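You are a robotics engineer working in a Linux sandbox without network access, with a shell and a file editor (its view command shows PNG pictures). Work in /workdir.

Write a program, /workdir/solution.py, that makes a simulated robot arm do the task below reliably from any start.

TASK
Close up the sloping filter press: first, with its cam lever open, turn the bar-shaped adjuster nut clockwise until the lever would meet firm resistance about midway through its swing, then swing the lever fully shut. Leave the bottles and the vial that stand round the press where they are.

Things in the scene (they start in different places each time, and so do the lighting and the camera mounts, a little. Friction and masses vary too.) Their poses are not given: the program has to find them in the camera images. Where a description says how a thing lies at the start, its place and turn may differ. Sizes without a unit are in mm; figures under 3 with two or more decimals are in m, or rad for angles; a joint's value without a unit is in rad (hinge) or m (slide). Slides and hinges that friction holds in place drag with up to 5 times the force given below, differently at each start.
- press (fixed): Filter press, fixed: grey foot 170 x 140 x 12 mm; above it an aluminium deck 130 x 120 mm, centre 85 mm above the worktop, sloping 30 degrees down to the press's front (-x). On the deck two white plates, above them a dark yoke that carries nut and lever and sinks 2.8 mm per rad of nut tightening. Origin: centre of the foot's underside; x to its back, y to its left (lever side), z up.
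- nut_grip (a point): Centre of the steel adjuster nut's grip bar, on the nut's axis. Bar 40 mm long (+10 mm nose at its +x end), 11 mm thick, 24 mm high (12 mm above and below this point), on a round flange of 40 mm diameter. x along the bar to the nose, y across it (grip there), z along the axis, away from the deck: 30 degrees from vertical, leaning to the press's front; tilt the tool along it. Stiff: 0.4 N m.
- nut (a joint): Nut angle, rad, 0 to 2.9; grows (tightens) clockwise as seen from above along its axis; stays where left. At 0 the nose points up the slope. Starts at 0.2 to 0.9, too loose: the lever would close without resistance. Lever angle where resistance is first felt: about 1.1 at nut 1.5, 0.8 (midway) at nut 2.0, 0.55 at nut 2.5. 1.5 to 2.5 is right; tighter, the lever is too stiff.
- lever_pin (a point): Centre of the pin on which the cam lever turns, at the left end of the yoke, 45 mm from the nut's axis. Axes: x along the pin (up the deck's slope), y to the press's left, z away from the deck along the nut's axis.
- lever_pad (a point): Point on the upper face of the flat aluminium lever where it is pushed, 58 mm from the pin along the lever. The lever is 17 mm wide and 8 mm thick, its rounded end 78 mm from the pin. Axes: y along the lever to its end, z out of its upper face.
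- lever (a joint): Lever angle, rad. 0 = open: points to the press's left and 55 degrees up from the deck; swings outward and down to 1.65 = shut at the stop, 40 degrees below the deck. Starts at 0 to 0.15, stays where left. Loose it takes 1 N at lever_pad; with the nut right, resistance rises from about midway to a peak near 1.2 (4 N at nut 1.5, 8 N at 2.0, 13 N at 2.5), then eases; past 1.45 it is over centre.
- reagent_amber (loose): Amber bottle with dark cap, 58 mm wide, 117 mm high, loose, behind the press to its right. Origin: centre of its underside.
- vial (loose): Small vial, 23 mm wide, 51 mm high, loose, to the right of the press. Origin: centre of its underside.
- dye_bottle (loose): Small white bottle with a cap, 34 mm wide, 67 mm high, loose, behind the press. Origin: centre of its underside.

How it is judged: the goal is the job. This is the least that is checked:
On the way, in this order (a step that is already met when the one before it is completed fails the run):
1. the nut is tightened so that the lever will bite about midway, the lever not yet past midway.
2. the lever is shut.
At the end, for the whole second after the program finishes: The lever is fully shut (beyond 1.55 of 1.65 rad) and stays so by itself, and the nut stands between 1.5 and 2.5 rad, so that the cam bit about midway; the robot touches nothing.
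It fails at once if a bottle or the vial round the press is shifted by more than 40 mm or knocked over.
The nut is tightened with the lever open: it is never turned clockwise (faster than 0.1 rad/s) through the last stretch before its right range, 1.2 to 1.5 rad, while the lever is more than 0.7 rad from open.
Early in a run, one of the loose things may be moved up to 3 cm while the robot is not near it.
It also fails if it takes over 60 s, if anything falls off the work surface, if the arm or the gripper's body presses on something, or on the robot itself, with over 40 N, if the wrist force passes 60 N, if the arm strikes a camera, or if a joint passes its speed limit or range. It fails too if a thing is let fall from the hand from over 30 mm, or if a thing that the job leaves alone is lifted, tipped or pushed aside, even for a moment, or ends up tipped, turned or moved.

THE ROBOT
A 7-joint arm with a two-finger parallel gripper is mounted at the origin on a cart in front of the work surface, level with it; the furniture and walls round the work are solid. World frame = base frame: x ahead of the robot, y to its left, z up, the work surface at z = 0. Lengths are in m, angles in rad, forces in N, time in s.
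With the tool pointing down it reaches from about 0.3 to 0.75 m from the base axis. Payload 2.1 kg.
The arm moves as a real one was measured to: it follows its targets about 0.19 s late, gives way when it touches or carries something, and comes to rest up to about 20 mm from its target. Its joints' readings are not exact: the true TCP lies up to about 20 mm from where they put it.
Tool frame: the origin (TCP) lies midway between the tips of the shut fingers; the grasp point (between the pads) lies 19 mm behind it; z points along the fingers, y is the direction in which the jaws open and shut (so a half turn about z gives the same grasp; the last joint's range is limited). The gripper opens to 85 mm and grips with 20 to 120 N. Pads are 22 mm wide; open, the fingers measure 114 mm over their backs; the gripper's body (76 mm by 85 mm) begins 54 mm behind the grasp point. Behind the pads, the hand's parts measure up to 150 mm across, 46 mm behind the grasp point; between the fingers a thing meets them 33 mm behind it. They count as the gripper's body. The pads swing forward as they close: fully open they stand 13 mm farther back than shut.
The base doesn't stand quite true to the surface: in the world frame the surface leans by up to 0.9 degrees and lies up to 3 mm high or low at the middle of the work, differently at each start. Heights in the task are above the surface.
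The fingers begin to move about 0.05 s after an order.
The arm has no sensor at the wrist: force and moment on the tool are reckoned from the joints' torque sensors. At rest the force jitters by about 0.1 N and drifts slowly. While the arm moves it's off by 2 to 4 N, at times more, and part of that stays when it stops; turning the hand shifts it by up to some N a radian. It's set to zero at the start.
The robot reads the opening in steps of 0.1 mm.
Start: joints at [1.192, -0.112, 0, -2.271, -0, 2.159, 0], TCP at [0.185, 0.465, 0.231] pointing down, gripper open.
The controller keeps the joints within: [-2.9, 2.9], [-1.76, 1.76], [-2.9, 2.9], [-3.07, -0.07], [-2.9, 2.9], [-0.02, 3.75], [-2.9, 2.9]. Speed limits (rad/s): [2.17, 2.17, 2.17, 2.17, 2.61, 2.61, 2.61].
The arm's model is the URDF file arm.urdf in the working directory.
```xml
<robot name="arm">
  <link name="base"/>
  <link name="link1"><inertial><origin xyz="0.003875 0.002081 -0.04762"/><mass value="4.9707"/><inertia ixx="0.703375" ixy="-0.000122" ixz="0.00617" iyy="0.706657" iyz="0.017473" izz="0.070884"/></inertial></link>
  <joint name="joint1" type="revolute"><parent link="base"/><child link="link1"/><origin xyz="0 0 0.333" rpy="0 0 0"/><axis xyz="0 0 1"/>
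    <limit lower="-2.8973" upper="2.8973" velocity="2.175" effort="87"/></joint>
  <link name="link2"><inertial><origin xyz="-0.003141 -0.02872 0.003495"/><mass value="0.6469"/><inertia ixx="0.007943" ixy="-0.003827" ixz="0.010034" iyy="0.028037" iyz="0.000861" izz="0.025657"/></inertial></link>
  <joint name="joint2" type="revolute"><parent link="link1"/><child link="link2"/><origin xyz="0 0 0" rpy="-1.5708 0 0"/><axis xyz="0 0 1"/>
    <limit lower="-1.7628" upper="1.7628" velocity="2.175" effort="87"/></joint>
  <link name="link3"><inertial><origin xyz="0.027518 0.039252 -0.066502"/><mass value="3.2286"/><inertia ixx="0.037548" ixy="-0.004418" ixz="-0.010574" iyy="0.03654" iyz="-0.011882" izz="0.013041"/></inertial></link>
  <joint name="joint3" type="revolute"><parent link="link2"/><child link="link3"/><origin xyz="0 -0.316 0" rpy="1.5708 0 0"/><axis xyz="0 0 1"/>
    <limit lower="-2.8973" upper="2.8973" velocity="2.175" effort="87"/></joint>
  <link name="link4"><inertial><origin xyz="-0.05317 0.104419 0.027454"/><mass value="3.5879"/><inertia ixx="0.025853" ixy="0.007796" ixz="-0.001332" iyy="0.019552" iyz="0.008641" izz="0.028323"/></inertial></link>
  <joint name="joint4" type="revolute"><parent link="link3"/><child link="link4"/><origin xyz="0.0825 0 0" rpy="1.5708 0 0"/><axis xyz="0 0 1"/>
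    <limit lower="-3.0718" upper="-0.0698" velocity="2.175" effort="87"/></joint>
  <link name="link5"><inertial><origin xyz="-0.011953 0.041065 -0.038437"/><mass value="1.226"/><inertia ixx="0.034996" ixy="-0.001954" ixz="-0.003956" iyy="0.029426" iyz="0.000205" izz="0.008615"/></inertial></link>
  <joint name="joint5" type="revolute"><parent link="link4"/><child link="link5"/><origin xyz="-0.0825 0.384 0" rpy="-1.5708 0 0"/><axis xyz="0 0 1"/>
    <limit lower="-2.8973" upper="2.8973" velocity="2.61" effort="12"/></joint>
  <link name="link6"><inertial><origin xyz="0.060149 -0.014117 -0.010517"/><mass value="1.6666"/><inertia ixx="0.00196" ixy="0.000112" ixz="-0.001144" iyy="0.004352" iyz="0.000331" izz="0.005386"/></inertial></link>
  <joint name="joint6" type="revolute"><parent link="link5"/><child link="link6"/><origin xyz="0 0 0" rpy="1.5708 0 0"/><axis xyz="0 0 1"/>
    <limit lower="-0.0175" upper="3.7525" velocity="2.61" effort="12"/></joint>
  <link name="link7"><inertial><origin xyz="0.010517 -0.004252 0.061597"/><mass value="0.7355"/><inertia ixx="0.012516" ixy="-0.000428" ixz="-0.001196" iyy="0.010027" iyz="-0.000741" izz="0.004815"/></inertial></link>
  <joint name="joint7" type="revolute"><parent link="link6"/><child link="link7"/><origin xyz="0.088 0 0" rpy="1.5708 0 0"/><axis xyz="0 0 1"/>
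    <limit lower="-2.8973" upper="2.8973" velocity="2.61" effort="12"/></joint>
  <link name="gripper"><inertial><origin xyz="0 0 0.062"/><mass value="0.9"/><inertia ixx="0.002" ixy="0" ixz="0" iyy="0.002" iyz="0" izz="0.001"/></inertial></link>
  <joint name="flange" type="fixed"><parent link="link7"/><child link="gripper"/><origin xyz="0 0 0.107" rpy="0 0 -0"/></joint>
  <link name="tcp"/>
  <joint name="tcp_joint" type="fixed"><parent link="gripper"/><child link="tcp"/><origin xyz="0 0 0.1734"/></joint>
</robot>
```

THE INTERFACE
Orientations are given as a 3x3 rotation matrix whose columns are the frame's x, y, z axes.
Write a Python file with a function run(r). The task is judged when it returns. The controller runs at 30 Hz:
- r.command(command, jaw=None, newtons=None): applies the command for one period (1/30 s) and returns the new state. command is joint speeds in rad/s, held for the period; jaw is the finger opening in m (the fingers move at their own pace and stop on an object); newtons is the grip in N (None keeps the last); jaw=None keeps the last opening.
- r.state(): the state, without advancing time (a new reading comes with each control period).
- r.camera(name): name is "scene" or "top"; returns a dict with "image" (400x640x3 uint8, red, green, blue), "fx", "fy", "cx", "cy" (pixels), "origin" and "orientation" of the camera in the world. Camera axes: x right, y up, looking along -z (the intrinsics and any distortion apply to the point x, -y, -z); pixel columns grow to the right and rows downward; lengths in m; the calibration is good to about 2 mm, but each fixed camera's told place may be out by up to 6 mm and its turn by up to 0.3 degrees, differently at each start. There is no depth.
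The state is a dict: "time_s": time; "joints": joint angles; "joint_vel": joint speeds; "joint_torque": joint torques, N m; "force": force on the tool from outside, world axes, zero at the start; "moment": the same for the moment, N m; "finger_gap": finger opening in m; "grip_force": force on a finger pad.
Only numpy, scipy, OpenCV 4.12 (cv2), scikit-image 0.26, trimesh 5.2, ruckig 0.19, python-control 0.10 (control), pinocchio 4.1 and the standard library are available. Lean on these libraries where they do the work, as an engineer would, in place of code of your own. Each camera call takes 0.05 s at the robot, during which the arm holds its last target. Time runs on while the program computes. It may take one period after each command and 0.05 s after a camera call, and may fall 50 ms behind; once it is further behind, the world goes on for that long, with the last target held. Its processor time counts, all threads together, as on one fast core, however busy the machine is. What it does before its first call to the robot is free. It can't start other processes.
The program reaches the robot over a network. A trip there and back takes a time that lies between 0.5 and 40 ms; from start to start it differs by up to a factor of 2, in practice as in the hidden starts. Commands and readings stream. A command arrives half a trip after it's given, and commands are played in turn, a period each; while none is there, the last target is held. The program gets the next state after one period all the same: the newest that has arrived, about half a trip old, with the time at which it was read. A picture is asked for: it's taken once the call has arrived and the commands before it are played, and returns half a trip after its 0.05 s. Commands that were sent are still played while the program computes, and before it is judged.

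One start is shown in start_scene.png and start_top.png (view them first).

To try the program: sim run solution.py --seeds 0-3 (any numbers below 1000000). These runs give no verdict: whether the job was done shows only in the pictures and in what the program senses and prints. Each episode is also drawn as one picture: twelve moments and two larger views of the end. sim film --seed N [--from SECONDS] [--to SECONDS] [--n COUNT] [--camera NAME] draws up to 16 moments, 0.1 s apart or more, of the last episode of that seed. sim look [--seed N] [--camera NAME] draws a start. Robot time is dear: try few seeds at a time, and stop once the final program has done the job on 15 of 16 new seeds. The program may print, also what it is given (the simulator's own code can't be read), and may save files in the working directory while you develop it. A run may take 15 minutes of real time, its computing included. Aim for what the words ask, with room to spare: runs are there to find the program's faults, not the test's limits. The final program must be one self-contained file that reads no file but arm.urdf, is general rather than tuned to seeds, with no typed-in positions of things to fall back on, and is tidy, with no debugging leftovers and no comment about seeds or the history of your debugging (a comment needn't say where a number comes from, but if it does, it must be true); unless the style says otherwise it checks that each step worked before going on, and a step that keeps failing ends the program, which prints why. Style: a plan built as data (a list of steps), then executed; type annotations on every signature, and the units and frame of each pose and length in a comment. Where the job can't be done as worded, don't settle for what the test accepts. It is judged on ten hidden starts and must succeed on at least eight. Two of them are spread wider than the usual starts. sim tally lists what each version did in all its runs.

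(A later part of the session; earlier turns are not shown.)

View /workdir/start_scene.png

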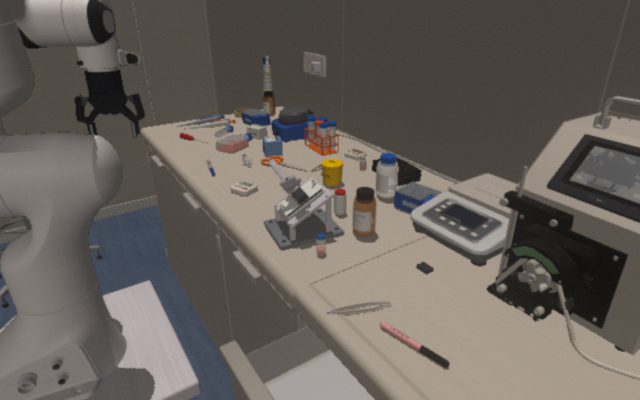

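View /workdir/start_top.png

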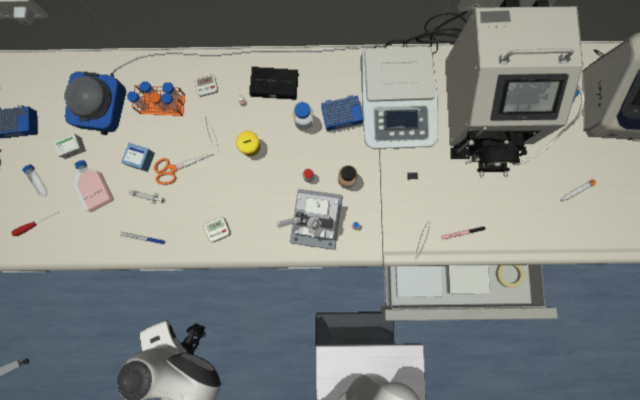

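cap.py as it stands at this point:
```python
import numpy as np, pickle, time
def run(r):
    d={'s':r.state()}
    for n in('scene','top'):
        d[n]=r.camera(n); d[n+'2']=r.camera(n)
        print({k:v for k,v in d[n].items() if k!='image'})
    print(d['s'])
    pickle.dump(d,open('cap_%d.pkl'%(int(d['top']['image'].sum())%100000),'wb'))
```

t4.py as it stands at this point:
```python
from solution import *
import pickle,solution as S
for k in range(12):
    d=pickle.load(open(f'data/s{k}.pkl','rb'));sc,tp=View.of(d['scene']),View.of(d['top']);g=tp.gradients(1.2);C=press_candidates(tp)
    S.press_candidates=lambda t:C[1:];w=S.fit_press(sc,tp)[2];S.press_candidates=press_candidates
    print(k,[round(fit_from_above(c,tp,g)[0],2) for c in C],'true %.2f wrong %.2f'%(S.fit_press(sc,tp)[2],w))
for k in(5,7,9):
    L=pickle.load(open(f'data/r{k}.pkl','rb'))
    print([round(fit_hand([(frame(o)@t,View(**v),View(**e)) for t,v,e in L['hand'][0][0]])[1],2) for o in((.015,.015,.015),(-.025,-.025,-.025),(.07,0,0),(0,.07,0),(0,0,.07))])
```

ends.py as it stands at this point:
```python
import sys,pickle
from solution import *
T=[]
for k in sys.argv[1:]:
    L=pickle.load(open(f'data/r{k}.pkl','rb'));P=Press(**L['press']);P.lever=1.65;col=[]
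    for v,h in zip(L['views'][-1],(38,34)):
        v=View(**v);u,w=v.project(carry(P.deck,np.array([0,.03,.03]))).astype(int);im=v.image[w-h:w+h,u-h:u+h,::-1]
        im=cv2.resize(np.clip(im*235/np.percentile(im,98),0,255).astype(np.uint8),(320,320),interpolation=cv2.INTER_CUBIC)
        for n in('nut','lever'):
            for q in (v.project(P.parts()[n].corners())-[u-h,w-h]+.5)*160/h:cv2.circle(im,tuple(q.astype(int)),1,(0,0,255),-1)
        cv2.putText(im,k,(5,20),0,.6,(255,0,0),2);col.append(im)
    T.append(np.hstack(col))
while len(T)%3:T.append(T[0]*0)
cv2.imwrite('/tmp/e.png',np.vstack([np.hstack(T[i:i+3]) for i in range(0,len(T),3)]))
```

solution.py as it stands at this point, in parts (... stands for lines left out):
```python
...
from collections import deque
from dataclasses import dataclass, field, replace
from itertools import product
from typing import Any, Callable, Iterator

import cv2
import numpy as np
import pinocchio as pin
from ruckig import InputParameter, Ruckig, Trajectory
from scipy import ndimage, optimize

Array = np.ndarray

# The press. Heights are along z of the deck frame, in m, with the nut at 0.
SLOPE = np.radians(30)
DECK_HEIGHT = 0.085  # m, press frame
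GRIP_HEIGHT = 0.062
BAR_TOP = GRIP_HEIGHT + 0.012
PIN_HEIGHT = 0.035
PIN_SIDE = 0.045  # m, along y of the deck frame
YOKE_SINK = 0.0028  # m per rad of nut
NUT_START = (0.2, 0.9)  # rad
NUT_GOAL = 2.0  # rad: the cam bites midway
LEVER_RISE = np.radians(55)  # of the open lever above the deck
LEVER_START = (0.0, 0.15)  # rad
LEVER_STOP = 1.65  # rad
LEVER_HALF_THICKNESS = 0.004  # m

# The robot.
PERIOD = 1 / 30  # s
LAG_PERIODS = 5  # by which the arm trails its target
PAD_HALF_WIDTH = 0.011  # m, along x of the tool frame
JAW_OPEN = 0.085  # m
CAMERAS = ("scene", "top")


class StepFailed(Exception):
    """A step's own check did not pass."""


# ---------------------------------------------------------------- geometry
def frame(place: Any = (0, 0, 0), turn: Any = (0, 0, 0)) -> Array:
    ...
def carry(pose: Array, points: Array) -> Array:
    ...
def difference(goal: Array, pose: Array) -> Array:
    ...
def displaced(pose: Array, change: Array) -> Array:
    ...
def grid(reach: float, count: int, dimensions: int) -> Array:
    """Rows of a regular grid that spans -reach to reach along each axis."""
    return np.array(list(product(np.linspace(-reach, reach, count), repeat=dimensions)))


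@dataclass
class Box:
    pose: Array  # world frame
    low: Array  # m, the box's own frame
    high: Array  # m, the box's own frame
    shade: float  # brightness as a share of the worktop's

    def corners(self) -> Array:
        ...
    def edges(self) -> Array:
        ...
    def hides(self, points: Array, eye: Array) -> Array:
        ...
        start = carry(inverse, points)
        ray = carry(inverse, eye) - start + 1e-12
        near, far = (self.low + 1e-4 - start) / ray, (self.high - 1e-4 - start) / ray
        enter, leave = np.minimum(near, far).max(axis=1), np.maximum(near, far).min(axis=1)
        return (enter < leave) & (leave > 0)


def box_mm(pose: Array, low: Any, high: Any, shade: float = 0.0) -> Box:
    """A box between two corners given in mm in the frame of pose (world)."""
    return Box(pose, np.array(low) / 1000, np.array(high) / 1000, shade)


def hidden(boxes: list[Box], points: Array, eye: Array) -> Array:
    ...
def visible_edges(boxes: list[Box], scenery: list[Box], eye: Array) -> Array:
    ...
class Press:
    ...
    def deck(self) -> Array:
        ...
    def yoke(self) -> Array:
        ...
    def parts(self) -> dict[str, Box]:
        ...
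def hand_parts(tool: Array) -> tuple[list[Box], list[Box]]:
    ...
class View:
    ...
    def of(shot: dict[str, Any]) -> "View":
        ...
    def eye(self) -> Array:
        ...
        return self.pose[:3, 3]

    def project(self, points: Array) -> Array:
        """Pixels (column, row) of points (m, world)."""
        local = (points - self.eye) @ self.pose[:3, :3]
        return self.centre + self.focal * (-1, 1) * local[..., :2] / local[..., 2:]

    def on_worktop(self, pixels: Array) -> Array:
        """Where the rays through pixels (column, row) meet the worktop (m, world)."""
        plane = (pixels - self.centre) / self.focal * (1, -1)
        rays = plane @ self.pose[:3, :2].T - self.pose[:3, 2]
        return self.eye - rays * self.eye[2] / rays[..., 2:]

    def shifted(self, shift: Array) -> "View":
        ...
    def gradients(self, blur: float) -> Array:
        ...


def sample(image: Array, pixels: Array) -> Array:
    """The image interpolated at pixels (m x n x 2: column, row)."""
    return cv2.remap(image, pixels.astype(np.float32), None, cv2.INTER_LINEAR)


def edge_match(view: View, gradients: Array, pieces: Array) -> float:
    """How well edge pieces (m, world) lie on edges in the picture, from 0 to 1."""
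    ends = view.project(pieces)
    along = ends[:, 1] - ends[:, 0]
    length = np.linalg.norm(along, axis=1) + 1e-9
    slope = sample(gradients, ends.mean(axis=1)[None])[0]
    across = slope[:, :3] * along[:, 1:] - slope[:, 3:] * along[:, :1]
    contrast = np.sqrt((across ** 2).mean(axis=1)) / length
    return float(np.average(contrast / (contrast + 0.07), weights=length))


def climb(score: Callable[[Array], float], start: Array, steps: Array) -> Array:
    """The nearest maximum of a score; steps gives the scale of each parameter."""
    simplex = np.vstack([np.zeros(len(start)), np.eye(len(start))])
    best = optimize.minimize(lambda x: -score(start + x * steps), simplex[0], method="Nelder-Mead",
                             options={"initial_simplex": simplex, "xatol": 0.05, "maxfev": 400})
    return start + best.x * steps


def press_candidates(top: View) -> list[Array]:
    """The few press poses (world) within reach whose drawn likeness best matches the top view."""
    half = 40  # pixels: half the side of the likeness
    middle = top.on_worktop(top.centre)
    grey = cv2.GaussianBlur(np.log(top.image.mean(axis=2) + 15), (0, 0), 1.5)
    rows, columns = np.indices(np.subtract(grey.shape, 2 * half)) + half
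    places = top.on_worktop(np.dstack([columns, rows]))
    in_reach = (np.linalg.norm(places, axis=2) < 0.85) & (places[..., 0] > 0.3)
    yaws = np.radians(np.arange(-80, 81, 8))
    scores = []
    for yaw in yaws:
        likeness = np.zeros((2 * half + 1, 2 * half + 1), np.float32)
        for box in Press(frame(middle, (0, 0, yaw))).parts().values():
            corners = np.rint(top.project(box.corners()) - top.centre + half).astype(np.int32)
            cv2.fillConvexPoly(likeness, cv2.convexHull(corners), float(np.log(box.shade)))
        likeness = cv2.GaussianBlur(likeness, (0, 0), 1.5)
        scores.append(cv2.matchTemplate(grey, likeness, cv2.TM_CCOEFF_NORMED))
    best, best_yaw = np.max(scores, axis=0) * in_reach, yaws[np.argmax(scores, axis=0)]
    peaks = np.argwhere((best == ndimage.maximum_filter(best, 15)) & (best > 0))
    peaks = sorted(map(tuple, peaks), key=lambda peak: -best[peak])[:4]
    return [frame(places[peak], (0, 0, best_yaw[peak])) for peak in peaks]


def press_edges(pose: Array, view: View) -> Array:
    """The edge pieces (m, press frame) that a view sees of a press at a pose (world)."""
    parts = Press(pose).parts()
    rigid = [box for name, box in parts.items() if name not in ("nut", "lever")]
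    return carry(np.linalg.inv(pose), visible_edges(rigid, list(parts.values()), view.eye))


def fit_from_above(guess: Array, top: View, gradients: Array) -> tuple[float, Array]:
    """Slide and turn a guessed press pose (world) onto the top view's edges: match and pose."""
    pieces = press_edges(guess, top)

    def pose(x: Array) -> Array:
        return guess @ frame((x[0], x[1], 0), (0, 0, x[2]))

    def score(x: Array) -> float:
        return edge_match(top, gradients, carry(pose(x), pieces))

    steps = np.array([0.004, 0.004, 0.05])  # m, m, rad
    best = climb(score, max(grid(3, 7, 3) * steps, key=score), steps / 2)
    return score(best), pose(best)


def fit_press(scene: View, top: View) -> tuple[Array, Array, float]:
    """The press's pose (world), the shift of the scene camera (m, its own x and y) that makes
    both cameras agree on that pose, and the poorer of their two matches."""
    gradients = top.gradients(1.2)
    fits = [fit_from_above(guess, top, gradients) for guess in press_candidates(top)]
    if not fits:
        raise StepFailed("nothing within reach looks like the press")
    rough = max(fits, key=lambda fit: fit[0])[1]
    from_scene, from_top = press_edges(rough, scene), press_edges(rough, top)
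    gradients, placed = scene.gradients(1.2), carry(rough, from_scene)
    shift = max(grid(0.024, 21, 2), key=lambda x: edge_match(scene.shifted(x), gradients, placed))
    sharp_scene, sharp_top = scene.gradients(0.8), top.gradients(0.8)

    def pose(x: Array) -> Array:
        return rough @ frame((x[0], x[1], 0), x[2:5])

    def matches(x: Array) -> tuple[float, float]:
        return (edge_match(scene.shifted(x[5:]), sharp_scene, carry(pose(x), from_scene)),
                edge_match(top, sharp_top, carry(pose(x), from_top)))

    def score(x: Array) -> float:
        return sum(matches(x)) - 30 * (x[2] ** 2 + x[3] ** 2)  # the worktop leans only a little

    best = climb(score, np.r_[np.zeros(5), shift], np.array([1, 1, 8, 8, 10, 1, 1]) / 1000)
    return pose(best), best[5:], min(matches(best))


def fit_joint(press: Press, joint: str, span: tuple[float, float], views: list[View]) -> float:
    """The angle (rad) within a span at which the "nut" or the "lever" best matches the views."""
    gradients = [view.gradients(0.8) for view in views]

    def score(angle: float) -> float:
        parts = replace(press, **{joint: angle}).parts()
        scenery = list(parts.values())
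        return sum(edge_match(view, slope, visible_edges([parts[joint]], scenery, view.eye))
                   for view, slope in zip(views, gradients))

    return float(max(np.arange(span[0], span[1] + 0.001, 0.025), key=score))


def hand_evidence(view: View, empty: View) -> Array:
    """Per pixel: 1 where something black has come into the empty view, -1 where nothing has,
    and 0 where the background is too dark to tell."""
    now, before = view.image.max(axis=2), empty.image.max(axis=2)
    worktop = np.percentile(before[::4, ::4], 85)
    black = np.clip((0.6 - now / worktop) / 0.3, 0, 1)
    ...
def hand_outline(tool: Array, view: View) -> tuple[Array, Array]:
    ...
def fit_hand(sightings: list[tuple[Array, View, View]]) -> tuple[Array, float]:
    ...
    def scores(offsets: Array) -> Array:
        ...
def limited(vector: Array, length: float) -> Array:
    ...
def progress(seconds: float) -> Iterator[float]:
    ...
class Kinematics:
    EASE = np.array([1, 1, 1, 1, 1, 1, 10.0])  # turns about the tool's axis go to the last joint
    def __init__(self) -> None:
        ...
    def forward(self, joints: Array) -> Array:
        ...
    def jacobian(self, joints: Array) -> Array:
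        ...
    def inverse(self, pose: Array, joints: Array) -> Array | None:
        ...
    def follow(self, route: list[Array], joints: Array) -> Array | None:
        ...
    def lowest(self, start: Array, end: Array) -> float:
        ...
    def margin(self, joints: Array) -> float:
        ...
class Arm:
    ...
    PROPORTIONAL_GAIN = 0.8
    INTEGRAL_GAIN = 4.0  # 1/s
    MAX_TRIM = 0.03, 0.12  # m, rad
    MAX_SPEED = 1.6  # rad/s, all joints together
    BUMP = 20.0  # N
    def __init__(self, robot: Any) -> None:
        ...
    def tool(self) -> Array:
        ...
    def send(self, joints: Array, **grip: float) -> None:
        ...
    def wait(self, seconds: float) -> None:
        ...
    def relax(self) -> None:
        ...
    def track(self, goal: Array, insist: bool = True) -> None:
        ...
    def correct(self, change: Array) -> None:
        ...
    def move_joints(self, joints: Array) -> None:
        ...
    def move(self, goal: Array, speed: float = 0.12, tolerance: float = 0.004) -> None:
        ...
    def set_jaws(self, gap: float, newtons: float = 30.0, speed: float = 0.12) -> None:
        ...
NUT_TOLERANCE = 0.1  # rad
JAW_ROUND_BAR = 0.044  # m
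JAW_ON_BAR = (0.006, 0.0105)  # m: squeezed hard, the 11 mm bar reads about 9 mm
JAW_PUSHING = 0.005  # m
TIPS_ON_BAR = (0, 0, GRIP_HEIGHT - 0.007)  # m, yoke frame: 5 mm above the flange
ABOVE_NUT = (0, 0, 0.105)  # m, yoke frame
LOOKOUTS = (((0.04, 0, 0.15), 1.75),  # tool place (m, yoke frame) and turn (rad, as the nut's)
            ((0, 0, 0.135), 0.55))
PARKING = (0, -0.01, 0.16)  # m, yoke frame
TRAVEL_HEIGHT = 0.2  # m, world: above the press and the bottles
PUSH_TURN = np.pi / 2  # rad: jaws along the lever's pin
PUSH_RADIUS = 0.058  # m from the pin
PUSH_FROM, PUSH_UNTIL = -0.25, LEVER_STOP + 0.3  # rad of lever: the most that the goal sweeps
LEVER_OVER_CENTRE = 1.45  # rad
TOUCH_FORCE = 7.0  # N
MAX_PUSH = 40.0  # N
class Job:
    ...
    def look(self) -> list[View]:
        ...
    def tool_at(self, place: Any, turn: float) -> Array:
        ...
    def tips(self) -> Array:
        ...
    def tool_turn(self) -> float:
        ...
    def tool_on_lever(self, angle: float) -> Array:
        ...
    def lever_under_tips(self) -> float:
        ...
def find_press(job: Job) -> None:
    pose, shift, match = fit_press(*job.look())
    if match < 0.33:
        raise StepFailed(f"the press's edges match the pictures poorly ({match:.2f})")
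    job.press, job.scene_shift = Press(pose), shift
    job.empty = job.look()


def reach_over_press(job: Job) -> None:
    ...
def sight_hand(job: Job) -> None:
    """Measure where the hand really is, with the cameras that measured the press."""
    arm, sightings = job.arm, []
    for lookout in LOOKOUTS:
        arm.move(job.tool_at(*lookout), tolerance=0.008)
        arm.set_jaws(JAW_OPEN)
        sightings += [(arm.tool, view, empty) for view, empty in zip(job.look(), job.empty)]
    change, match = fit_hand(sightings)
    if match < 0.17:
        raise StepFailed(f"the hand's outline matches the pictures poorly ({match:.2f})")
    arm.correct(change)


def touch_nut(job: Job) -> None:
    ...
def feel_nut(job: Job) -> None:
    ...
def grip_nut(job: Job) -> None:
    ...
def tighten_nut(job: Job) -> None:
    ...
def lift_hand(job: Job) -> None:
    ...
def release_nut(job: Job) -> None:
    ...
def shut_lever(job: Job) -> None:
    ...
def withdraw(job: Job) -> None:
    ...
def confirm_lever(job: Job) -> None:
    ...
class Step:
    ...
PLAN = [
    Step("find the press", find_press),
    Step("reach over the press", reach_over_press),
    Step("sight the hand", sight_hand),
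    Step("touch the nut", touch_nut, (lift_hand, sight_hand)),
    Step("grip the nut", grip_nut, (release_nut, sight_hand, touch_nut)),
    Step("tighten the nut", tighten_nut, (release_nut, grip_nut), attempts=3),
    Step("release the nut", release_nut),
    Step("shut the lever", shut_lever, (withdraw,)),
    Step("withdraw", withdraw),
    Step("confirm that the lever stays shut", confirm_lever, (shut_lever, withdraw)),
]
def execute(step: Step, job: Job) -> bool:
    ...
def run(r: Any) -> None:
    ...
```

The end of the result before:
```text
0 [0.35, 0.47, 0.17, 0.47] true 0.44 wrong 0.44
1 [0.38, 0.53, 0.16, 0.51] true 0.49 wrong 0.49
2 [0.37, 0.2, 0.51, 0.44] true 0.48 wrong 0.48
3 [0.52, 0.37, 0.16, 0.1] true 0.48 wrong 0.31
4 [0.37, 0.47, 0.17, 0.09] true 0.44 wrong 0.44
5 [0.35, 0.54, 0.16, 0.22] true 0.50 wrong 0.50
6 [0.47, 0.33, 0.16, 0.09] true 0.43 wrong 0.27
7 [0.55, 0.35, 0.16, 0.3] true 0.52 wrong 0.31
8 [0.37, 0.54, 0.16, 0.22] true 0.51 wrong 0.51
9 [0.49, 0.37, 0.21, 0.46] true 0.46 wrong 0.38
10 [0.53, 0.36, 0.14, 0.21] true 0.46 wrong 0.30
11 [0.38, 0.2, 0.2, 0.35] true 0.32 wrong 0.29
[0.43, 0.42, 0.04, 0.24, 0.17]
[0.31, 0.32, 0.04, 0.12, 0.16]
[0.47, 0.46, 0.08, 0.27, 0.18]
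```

```bash
cd /workdir; python - <<'E'
s=open('solution.py').read()
def rep(a,b):
    global s
    assert s.count(a)==1,a
    s=s.replace(a,b)
def between(a,b,new):
    global s
    s=s[:s.index(a)]+new+s[s.index(b):]
between("def edge_match","def climb",'''def edge_strength(gradients: Array, direction: Array) -> Array:
    """From 0 to 1, how clearly gradients show an edge that runs in a direction (rad, picture)."""
    across = gradients[..., :3] * np.sin(direction) - gradients[..., 3:] * np.cos(direction)
    contrast = np.sqrt((across ** 2).mean(axis=-1))
    return contrast / (contrast + 0.07)


def edge_match(view: View, gradients: Array, pieces: Array) -> float:
    """How well edge pieces (m, world) lie on edges in the picture, from 0 to 1."""
    middles, directions, lengths = view.project_edges(pieces)
    strengths = edge_strength(sample(gradients, middles[None])[0], directions[:, None])
    return float(np.average(strengths, weights=lengths))


''')
rep('''    def on_worktop(self''','''    def project_edges(self, pieces: Array) -> tuple[Array, Array, Array]:
        """Middles (pixels), directions (rad) and lengths (pixels) of edge pieces (m, world)."""
        ends = self.project(pieces)
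        right, down = (ends[:, 1] - ends[:, 0]).T
        return ends.mean(axis=1), np.arctan2(down, right), np.hypot(down, right)

    def on_worktop(self''')
rep('"""The few press poses (world) within reach whose drawn likeness best matches the top view."""','"""The few places (m, world) within reach where the top view is shaded most like the press."""')
rep("< 0.85) &","< 0.78) &")
rep("    yaws = np.radians(np.arange(-80, 81, 8))\n    scores = []\n    for yaw in yaws:","    scores = []\n    for yaw in PRESS_YAWS[::2]:")
rep("    best, best_yaw = np.max(scores, axis=0) * in_reach, yaws[np.argmax(scores, axis=0)]","    best = np.max(scores, axis=0) * in_reach")
rep("maximum_filter(best, 15)","maximum_filter(best, 25)")
rep("[frame(places[peak], (0, 0, best_yaw[peak])) for peak in peaks]","[places[peak] for peak in peaks]")
rep("DECK_HEIGHT = ","PRESS_YAWS = np.radians(np.arange(-80, 81, 5))  # world: the turns that are searched\nDECK_HEIGHT = ")
between("def fit_from_above","def fit_press",'''def search_near(place: Array, top: View, gradients: Array) -> Array:
    """The press pose (world) near a place (m, world), at any turn, that best fits the top view."""
    reach, half, bins = 18, 70, 16  # pixels searched and pixels used each way; edge directions
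    centre = np.rint(top.project(place)).astype(int)
    patch = sample(gradients, centre + np.dstack(np.mgrid[-half:half + 1, -half:half + 1]))
    strengths = np.array([edge_strength(patch, k * np.pi / bins) for k in range(bins)], np.float32)
    windows = np.lib.stride_tricks.sliding_window_view(strengths, (2 * reach + 1,) * 2, (1, 2))
    scores = []
    for yaw in PRESS_YAWS:
        pose = frame(place, (0, 0, yaw))
        middles, directions, lengths = top.project_edges(carry(pose, press_edges(pose, top)))
        columns, rows = (np.rint(middles).astype(int) - centre + half - reach).T
        under_edges = windows[np.rint(directions * bins / np.pi).astype(int) % bins, columns, rows]
        scores.append(np.einsum("i,ijk", np.float32(lengths / lengths.sum()), under_edges))
    turn, *pixel = np.unravel_index(np.argmax(scores), np.shape(scores))
    return frame(top.on_worktop(top.project(place) + pixel - reach), (0, 0, PRESS_YAWS[turn]))


def fit_from_above(place: Array, top: View, gradients: Array) -> tuple[float, Array]:
    """Fit the press to the top view's edges near a place (m, world): match and pose (world)."""
    guess = search_near(place, top, gradients)
    pieces = press_edges(guess, top)

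    def pose(x: Array) -> Array:
        return guess @ frame((x[0], x[1], 0), (0, 0, x[2]))

    def score(x: Array) -> float:
        return edge_match(top, gradients, carry(pose(x), pieces))

    best = climb(score, np.zeros(3), np.array([0.002, 0.002, 0.025]))  # m, m, rad
    return score(best), pose(best)


''')
rep("fit_from_above(guess, top, gradients) for guess in","fit_from_above(place, top, gradients) for place in")
rep("match < 0.17","match < 0.2")
open('solution.py','w').write(s)
E
cat > cap.py <<'E'
import pickle
def run(r):
    pickle.dump({n:r.camera(n) for n in('scene','top')},open('cap_x.pkl','wb'))
E
for s in $(seq 12 41); do sim run cap.py --seeds $s >/dev/null; mv cap_x.pkl data/s$s.pkl; done
cat > t4.py <<'E'
from solution import *
import pickle,time
T=[]
for k in range(42):
    d=pickle.load(open(f'data/s{k}.pkl','rb'));sc,tp=View.of(d['scene']),View.of(d['top']);g=tp.gradients(1.2);C=press_candidates(tp)
    t=time.process_time();P,sh,m=fit_press(sc,tp);t=time.process_time()-t
    F=[fit_from_above(c,tp,g) for c in C];dist=lambda p:round(1000*np.linalg.norm(p-P[:3,3]))
    print(k,P[:2,3].round(3),pin.log3(P[:3,:3])[2].round(2),(sh*1000).round(),'match %.2f t %.1f'%(m,t),[(dist(c),round(f[0],2),dist(f[1][:3,3])) for c,f in zip(C,F)])
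    col=[]
    for v,h in((sc.shifted(sh),56),(tp,42)):
        u,w=v.project(carry(P,np.array([0,0,.07]))).astype(int);im=cv2.resize(v.image[w-h:w+h,u-h:u+h,::-1].astype(np.uint8),(165,165),interpolation=cv2.INTER_CUBIC)
        for n in('foot','deck','nut'):
            for q in (v.project(Press(P).parts()[n].corners()[1::2])-[u-h,w-h]+.5)*82.5/h:cv2.circle(im,tuple(q.astype(int)),1,(0,0,255),-1)
        col.append(im)
    T.append(np.hstack(col))
cv2.imwrite('/tmp/e.png',np.vstack([np.hstack(T[i:i+6]) for i in range(0,42,6)]))
E
OMP_NUM_THREADS=1 python t4.py
```

View /tmp/e.png

```text
0 [0.578 0.015] -0.34 [ 3. -2.] match 0.44 t 0.8 [(4, 0.47, 0), (75, 0.47, 0), (178, 0.37, 172), (467, 0.16, 485)]
1 [0.578 0.217] -0.06 [-9.  1.] match 0.49 t 0.9 [(10, 0.53, 0), (263, 0.13, 305), (772, 0.29, 732), (117, 0.37, 65)]
2 [0.574 0.108] -0.19 [8. 2.] match 0.48 t 0.9 [(8, 0.51, 1), (176, 0.34, 243), (332, 0.17, 382), (82, 0.51, 1)]
3 [ 0.553 -0.015] 0.27 [5. 2.] match 0.48 t 0.9 [(8, 0.52, 1), (488, 0.16, 497), (562, 0.32, 513), (118, 0.38, 68)]
4 [0.622 0.184] -0.08 [-1. -2.] match 0.44 t 0.9 [(7, 0.46, 0), (315, 0.13, 319), (745, 0.31, 719), (306, 0.17, 289)]
5 [0.509 0.117] 0.04 [-1.  1.] match 0.50 t 0.9 [(5, 0.54, 0), (159, 0.32, 127), (352, 0.13, 347), (639, 0.32, 650)]
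6 [0.521 0.004] 0.19 [ 3. -8.] match 0.43 t 0.9 [(5, 0.47, 1), (475, 0.13, 458), (132, 0.34, 67), (567, 0.28, 519)]
7 [0.614 0.097] -0.75 [2. 3.] match 0.52 t 0.9 [(4, 0.54, 0), (388, 0.16, 431), (653, 0.33, 629), (174, 0.32, 162)]
8 [0.537 0.178] -0.25 [-3.  0.] match 0.51 t 0.8 [(12, 0.54, 0), (159, 0.33, 127), (294, 0.14, 319), (732, 0.33, 685)]
9 [0.529 0.237] 0.43 [ 7. -2.] match 0.46 t 0.8 [(8, 0.49, 0), (141, 0.38, 69), (786, 0.33, 736), (369, 0.19, 372)]
10 [0.541 0.197] -0.09 [-2. -7.] match 0.46 t 0.8 [(9, 0.53, 0), (161, 0.31, 127), (284, 0.15, 246), (748, 0.3, 699)]
11 [0.545 0.079] -0.45 [-2.  5.] match 0.44 t 0.9 [(294, 0.22, 313), (7, 0.5, 0), (76, 0.45, 7), (161, 0.34, 156)]
12 [0.524 0.138] -0.09 [-2.  3.] match 0.43 t 0.8 [(12, 0.45, 0), (162, 0.37, 93), (330, 0.17, 353), (684, 0.36, 638)]
13 [0.605 0.232] -0.06 [4. 1.] match 0.46 t 0.8 [(9, 0.49, 0), (265, 0.14, 235), (803, 0.31, 756), (356, 0.19, 348)]
14 [0.523 0.056] -0.26 [-0.  0.] match 0.46 t 0.8 [(436, 0.13, 425), (9, 0.56, 0), (148, 0.38, 102), (610, 0.35, 559)]
15 [0.563 0.272] 0.06 [-6.  1.] match 0.44 t 0.8 [(12, 0.47, 0), (155, 0.29, 85), (97, 0.27, 40), (823, 0.3, 775)]
16 [0.538 0.119] -0.07 [-2. -7.] match 0.49 t 0.9 [(8, 0.53, 1), (343, 0.14, 374), (685, 0.36, 640), (147, 0.33, 83)]
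17 [0.548 0.073] -0.07 [-5. -3.] match 0.42 t 0.9 [(7, 0.46, 1), (411, 0.15, 367), (625, 0.31, 588), (131, 0.35, 59)]
18 [0.586 0.161] -0.37 [-7.  3.] match 0.51 t 0.9 [(7, 0.54, 0), (326, 0.16, 333), (728, 0.36, 679), (166, 0.29, 166)]
19 [0.623 0.191] -0.12 [8. 8.] match 0.47 t 0.9 [(8, 0.51, 1), (306, 0.14, 356), (761, 0.36, 716), (308, 0.17, 295)]
20 [0.592 0.099] 0.3 [-1. -4.] match 0.48 t 0.9 [(401, 0.15, 419), (2, 0.58, 0), (55, 0.58, 0), (424, 0.19, 385)]
21 [0.582 0.174] -0.1 [ 2. -6.] match 0.42 t 0.9 [(12, 0.46, 1), (718, 0.33, 729), (315, 0.14, 354), (295, 0.18, 290)]
22 [0.531 0.07 ] 0.27 [2. 4.] match 0.48 t 0.9 [(9, 0.51, 0), (402, 0.14, 424), (144, 0.3, 199), (77, 0.33, 33)]
23 [0.584 0.186] 0.2 [ 4. -4.] match 0.45 t 0.8 [(5, 0.51, 1), (66, 0.51, 1), (502, 0.23, 486), (802, 0.27, 769)]
24 [0.538 0.039] 0.32 [-5.  7.] match 0.46 t 0.8 [(11, 0.5, 1), (112, 0.37, 53), (570, 0.33, 546), (438, 0.15, 463)]
25 [0.546 0.184] 0.08 [-4.  4.] match 0.40 t 0.9 [(233, 0.21, 219), (6, 0.44, 1), (155, 0.34, 105), (121, 0.34, 91)]
26 [0.479 0.063] 0.03 [-2.  3.] match 0.50 t 0.9 [(148, 0.32, 103), (416, 0.16, 427), (608, 0.29, 555), (8, 0.54, 1)]
27 [0.55  0.127] -0.32 [5. 1.] match 0.49 t 0.8 [(9, 0.52, 0), (128, 0.33, 112), (347, 0.12, 383), (688, 0.35, 641)]
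28 [0.528 0.225] -0.58 [-3.  3.] match 0.48 t 0.8 [(12, 0.57, 0), (171, 0.35, 123), (77, 0.37, 52), (258, 0.16, 279)]
29 [0.554 0.147] -0.42 [-10.  -0.] match 0.51 t 0.9 [(7, 0.57, 0), (338, 0.13, 327), (183, 0.28, 146), (707, 0.33, 661)]
30 [0.516 0.058] -0.1 [-7. -2.] match 0.48 t 0.9 [(134, 0.38, 67), (8, 0.52, 0), (106, 0.34, 63), (611, 0.37, 566)]
31 [ 0.588 -0.008] -0.03 [6. 1.] match 0.48 t 0.8 [(7, 0.52, 1), (562, 0.38, 526), (485, 0.16, 511), (224, 0.28, 264)]
32 [0.58  0.105] 0.27 [-3.  7.] match 0.43 t 0.8 [(7, 0.46, 1), (395, 0.12, 415), (645, 0.36, 592), (70, 0.46, 1)]
33 [0.61  0.157] -0.18 [ 23. -33.] match 0.29 t 0.8 [(44, 0.35, 3), (82, 0.25, 32), (335, 0.13, 363), (722, 0.32, 729)]
34 [0.57  0.215] -0.04 [ 2. -1.] match 0.47 t 0.8 [(10, 0.5, 0), (262, 0.14, 261), (345, 0.18, 342), (761, 0.29, 735)]
35 [0.529 0.018] 0.54 [-6.  3.] match 0.41 t 0.8 [(9, 0.44, 1), (149, 0.31, 129), (455, 0.13, 447), (579, 0.29, 528)]
36 [0.552 0.144] 0.13 [-3. -9.] match 0.47 t 0.8 [(9, 0.5, 0), (140, 0.34, 180), (330, 0.14, 356), (709, 0.32, 667)]
37 [0.554 0.229] 0.55 [-2.  7.] match 0.48 t 0.8 [(6, 0.51, 0), (64, 0.4, 12), (252, 0.14, 279), (782, 0.31, 731)]
38 [0.502 0.082] -0.15 [-1.  8.] match 0.42 t 0.8 [(7, 0.46, 0), (156, 0.31, 82), (396, 0.13, 391), (632, 0.36, 581)]
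39 [0.505 0.061] 0.06 [-6. -1.] match 0.48 t 0.8 [(3, 0.52, 0), (146, 0.38, 97), (413, 0.13, 397), (616, 0.32, 564)]
40 [0.583 0.14 ] -0.39 [ -0. -13.] match 0.53 t 0.8 [(7, 0.57, 1), (320, 0.15, 361), (77, 0.57, 1), (721, 0.3, 675)]
41 [0.553 0.219] 0.68 [-7. -4.] match 0.43 t 0.8 [(8, 0.46, 1), (270, 0.14, 278), (343, 0.15, 344), (807, 0.26, 806)]
```

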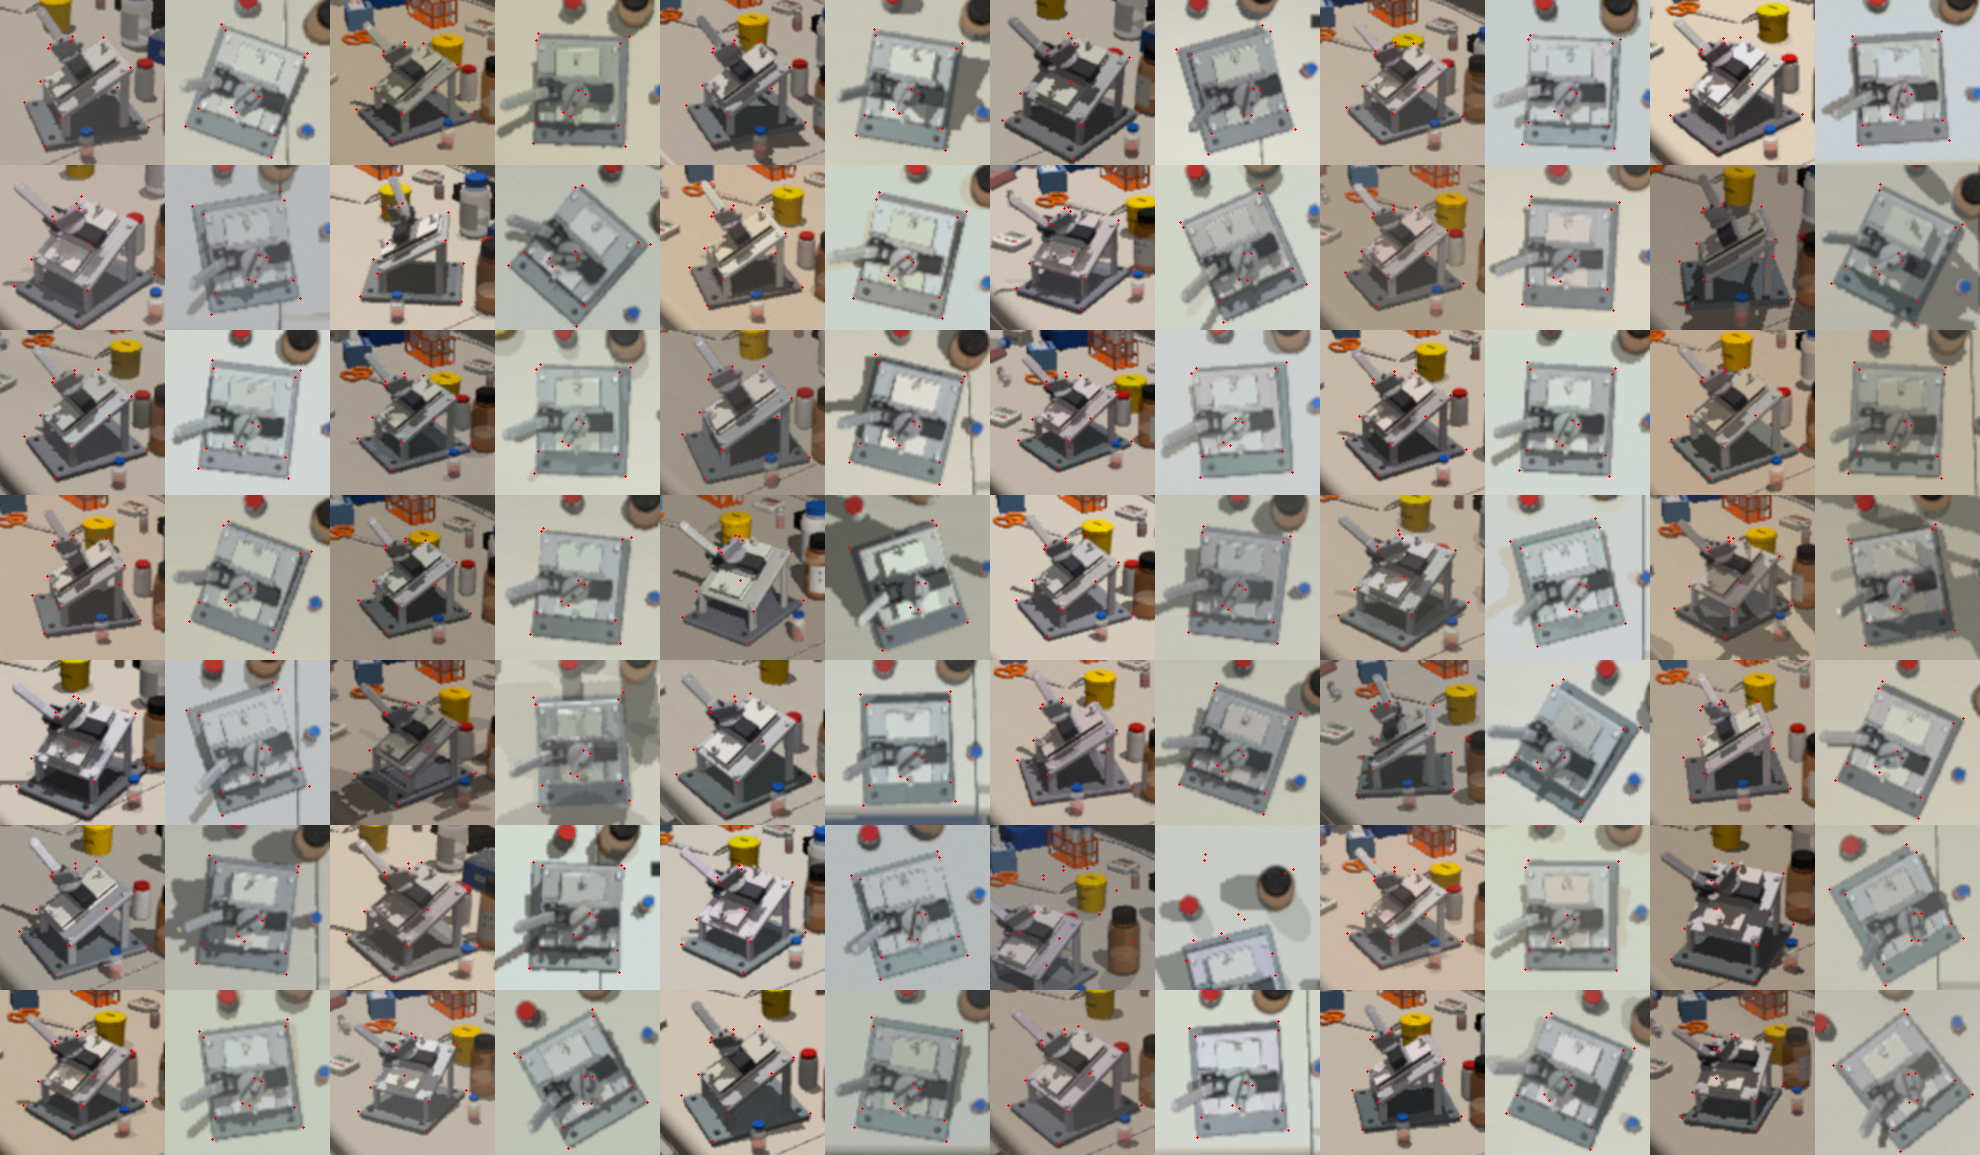

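```bash
cd /workdir; python - <<'E'
import re
s=open('solution.py').read()
def rep(a,b):
    global s
    assert s.count(a)==1,a
    s=s.replace(a,b)
def between(a,b,new):
    global s
    s=s[:s.index(a)]+new+s[s.index(b):]
between("def press_candidates","def fit_joint",'''def press_edges(pose: Array, view: View) -> Array:
    """The edge pieces (m, press frame) that a view sees of a press at a pose (world)."""
    parts = Press(pose).parts()
    rigid = [box for name, box in parts.items() if name not in ("nut", "lever")]
    return carry(np.linalg.inv(pose), visible_edges(rigid, list(parts.values()), view.eye))


def search_tile(place: Array, top: View, gradients: Array,
                outlines: list[Array]) -> tuple[float, Array]:
    """The best match and press pose (world) round a place (m, world) in the top view.
    The outlines are the press's edge pieces (m, press frame) for each of PRESS_YAWS."""
    half, bins = TILE_REACH + 50, 16  # pixels used each way; edge directions told apart
    centre = np.rint(top.project(place)).astype(int)
    patch = sample(gradients, centre + np.dstack(np.mgrid[-half:half + 1, -half:half + 1]))
    strengths = np.array([edge_strength(patch, np.float32(k * np.pi / bins)) for k in range(bins)])
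    windows = sliding_window_view(strengths, (2 * TILE_REACH + 1,) * 2, (1, 2))
    scores = []
    for yaw, outline in zip(PRESS_YAWS, outlines):
        middles, directions, lengths = top.project_edges(carry(frame(place, (0, 0, yaw)), outline))
        columns, rows = (np.rint(middles).astype(int) - centre + half - TILE_REACH).T
        under_edges = windows[np.rint(directions * bins / np.pi).astype(int) % bins, columns, rows]
        scores.append(np.einsum("i,ijk", np.float32(lengths / lengths.sum()), under_edges))
    turn, *pixel = np.unravel_index(np.argmax(scores), np.shape(scores))
    found = top.on_worktop(top.project(place) + pixel - TILE_REACH)
    return float(np.max(scores)), frame(found, (0, 0, PRESS_YAWS[turn]))


def press_candidates(top: View) -> list[Array]:
    """The few press poses (world) within the arm's reach that best match the top view."""
    height, width = top.image.shape[:2]
    places = top.on_worktop(np.array(list(product(range(0, width, 2 * TILE_REACH),
                                                  range(0, height, 2 * TILE_REACH)))))
    places = places[(places[:, 0] > REACH[0]) & (np.linalg.norm(places, axis=1) < REACH[1])]
    outlines = [press_edges(frame(places.mean(axis=0), (0, 0, yaw)), top) for yaw in PRESS_YAWS]
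    gradients = top.gradients(1.2)
    finds = [search_tile(place, top, gradients, outlines) for place in places]
    return [pose for _, pose in sorted(finds, key=lambda find: -find[0])[:4]]


def fit_press(rough: Array, scene: View, top: View) -> tuple[float, Array, Array]:
    """Refine a rough press pose (world). Returns the poorer of the two views' matches, the pose
    (world), and the shift of the scene camera (m, its own x and y) that makes the views agree."""
    from_scene, from_top = press_edges(rough, scene), press_edges(rough, top)
    gradients, placed = scene.gradients(1.2), carry(rough, from_scene)
    shift = max(grid(0.024, 21, 2), key=lambda x: edge_match(scene.shifted(x), gradients, placed))
    sharp_scene, sharp_top = scene.gradients(0.8), top.gradients(0.8)

    def pose(x: Array) -> Array:
        return rough @ frame((x[0], x[1], 0), x[2:5])

    def matches(x: Array) -> tuple[float, float]:
        return (edge_match(scene.shifted(x[5:]), sharp_scene, carry(pose(x), from_scene)),
                edge_match(top, sharp_top, carry(pose(x), from_top)))

    def score(x: Array) -> float:
        return sum(matches(x)) - 30 * (x[2] ** 2 + x[3] ** 2)  # the worktop leans only a little

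    steps = np.array([1, 1, 5, 5, 15, 1, 1]) / 1000  # place (m), turn (rad), camera shift (m)
    best = climb(score, climb(score, np.r_[np.zeros(5), shift], 2 * steps), steps)
    return min(matches(best)), pose(best), best[5:]


''')
rep("    pose, shift, match = fit_press(*job.look())\n    if match < 0.33:","""    scene, top = job.look()
    fits = [fit_press(rough, scene, top) for rough in press_candidates(top)]
    match, pose, shift = max(fits, key=lambda fit: fit[0])
    if match < 0.33:""")
rep("from ruckig","from numpy.lib.stride_tricks import sliding_window_view\nfrom ruckig")
rep('CAMERAS = ("scene", "top")\n','REACH = (0.35, 0.8)  # m, world: the press is sought from this x out to this radius\nCAMERAS = ("scene", "top")\nTILE_REACH = 18  # pixels: half the side of a tile of that search\n')
rep("    shade: float  # brightness as a share of the worktop's\n","")
rep(", shade: float = 0.0","");rep(", shade)",")")
s,n=re.subn(r"\), 0\.(6|85|95|28|65|75)\)([,}]?)\n",r"))\2\n",s);print(n)
open('solution.py','w').write(s)
t=open('t4.py').read()
t=t[:t.index(";g=tp.grad")]+'''
    t=time.process_time();F=[fit_press(c,sc,tp) for c in press_candidates(tp)];m,P,sh=max(F,key=lambda f:f[0]);t=time.process_time()-t
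    print(k,P[:2,3].round(3),pin.log3(P[:3,:3])[2].round(2),(sh*1000).round(),'match %.2f t %.1f'%(m,t),[(round(f[0],2),round(1000*np.linalg.norm((f[1]-P)[:3,3]))) for f in F])
'''+t[t.index("    col=[]"):]
open('t4.py','w').write(t)
E
OMP_NUM_THREADS=1 python t4.py
```

```text
7
Traceback (most recent call last):
  File "/workdir/t4.py", line 6, in <module>
    t=time.process_time();F=[fit_press(c,sc,tp) for c in press_candidates(tp)];m,P,sh=max(F,key=lambda f:f[0]);t=time.process_time()-t
                                                         ~~~~~~~~~~~~~~~~^^^^
  File "/workdir/solution.py", line 302, in press_candidates
    finds = [search_tile(place, top, gradients, outlines) for place in places]
             ~~~~~~~~~~~^^^^^^^^^^^^^^^^^^^^^^^^^^^^^^^^^
  File "/workdir/solution.py", line 287, in search_tile
    under_edges = windows[np.rint(directions * bins / np.pi).astype(int) % bins, columns, rows]
                  ~~~~~~~^^^^^^^^^^^^^^^^^^^^^^^^^^^^^^^^^^^^^^^^^^^^^^^^^^^^^^^^^^^^^^^^^^^^^^
IndexError: index 101 is out of bounds for axis 1 with size 101
```

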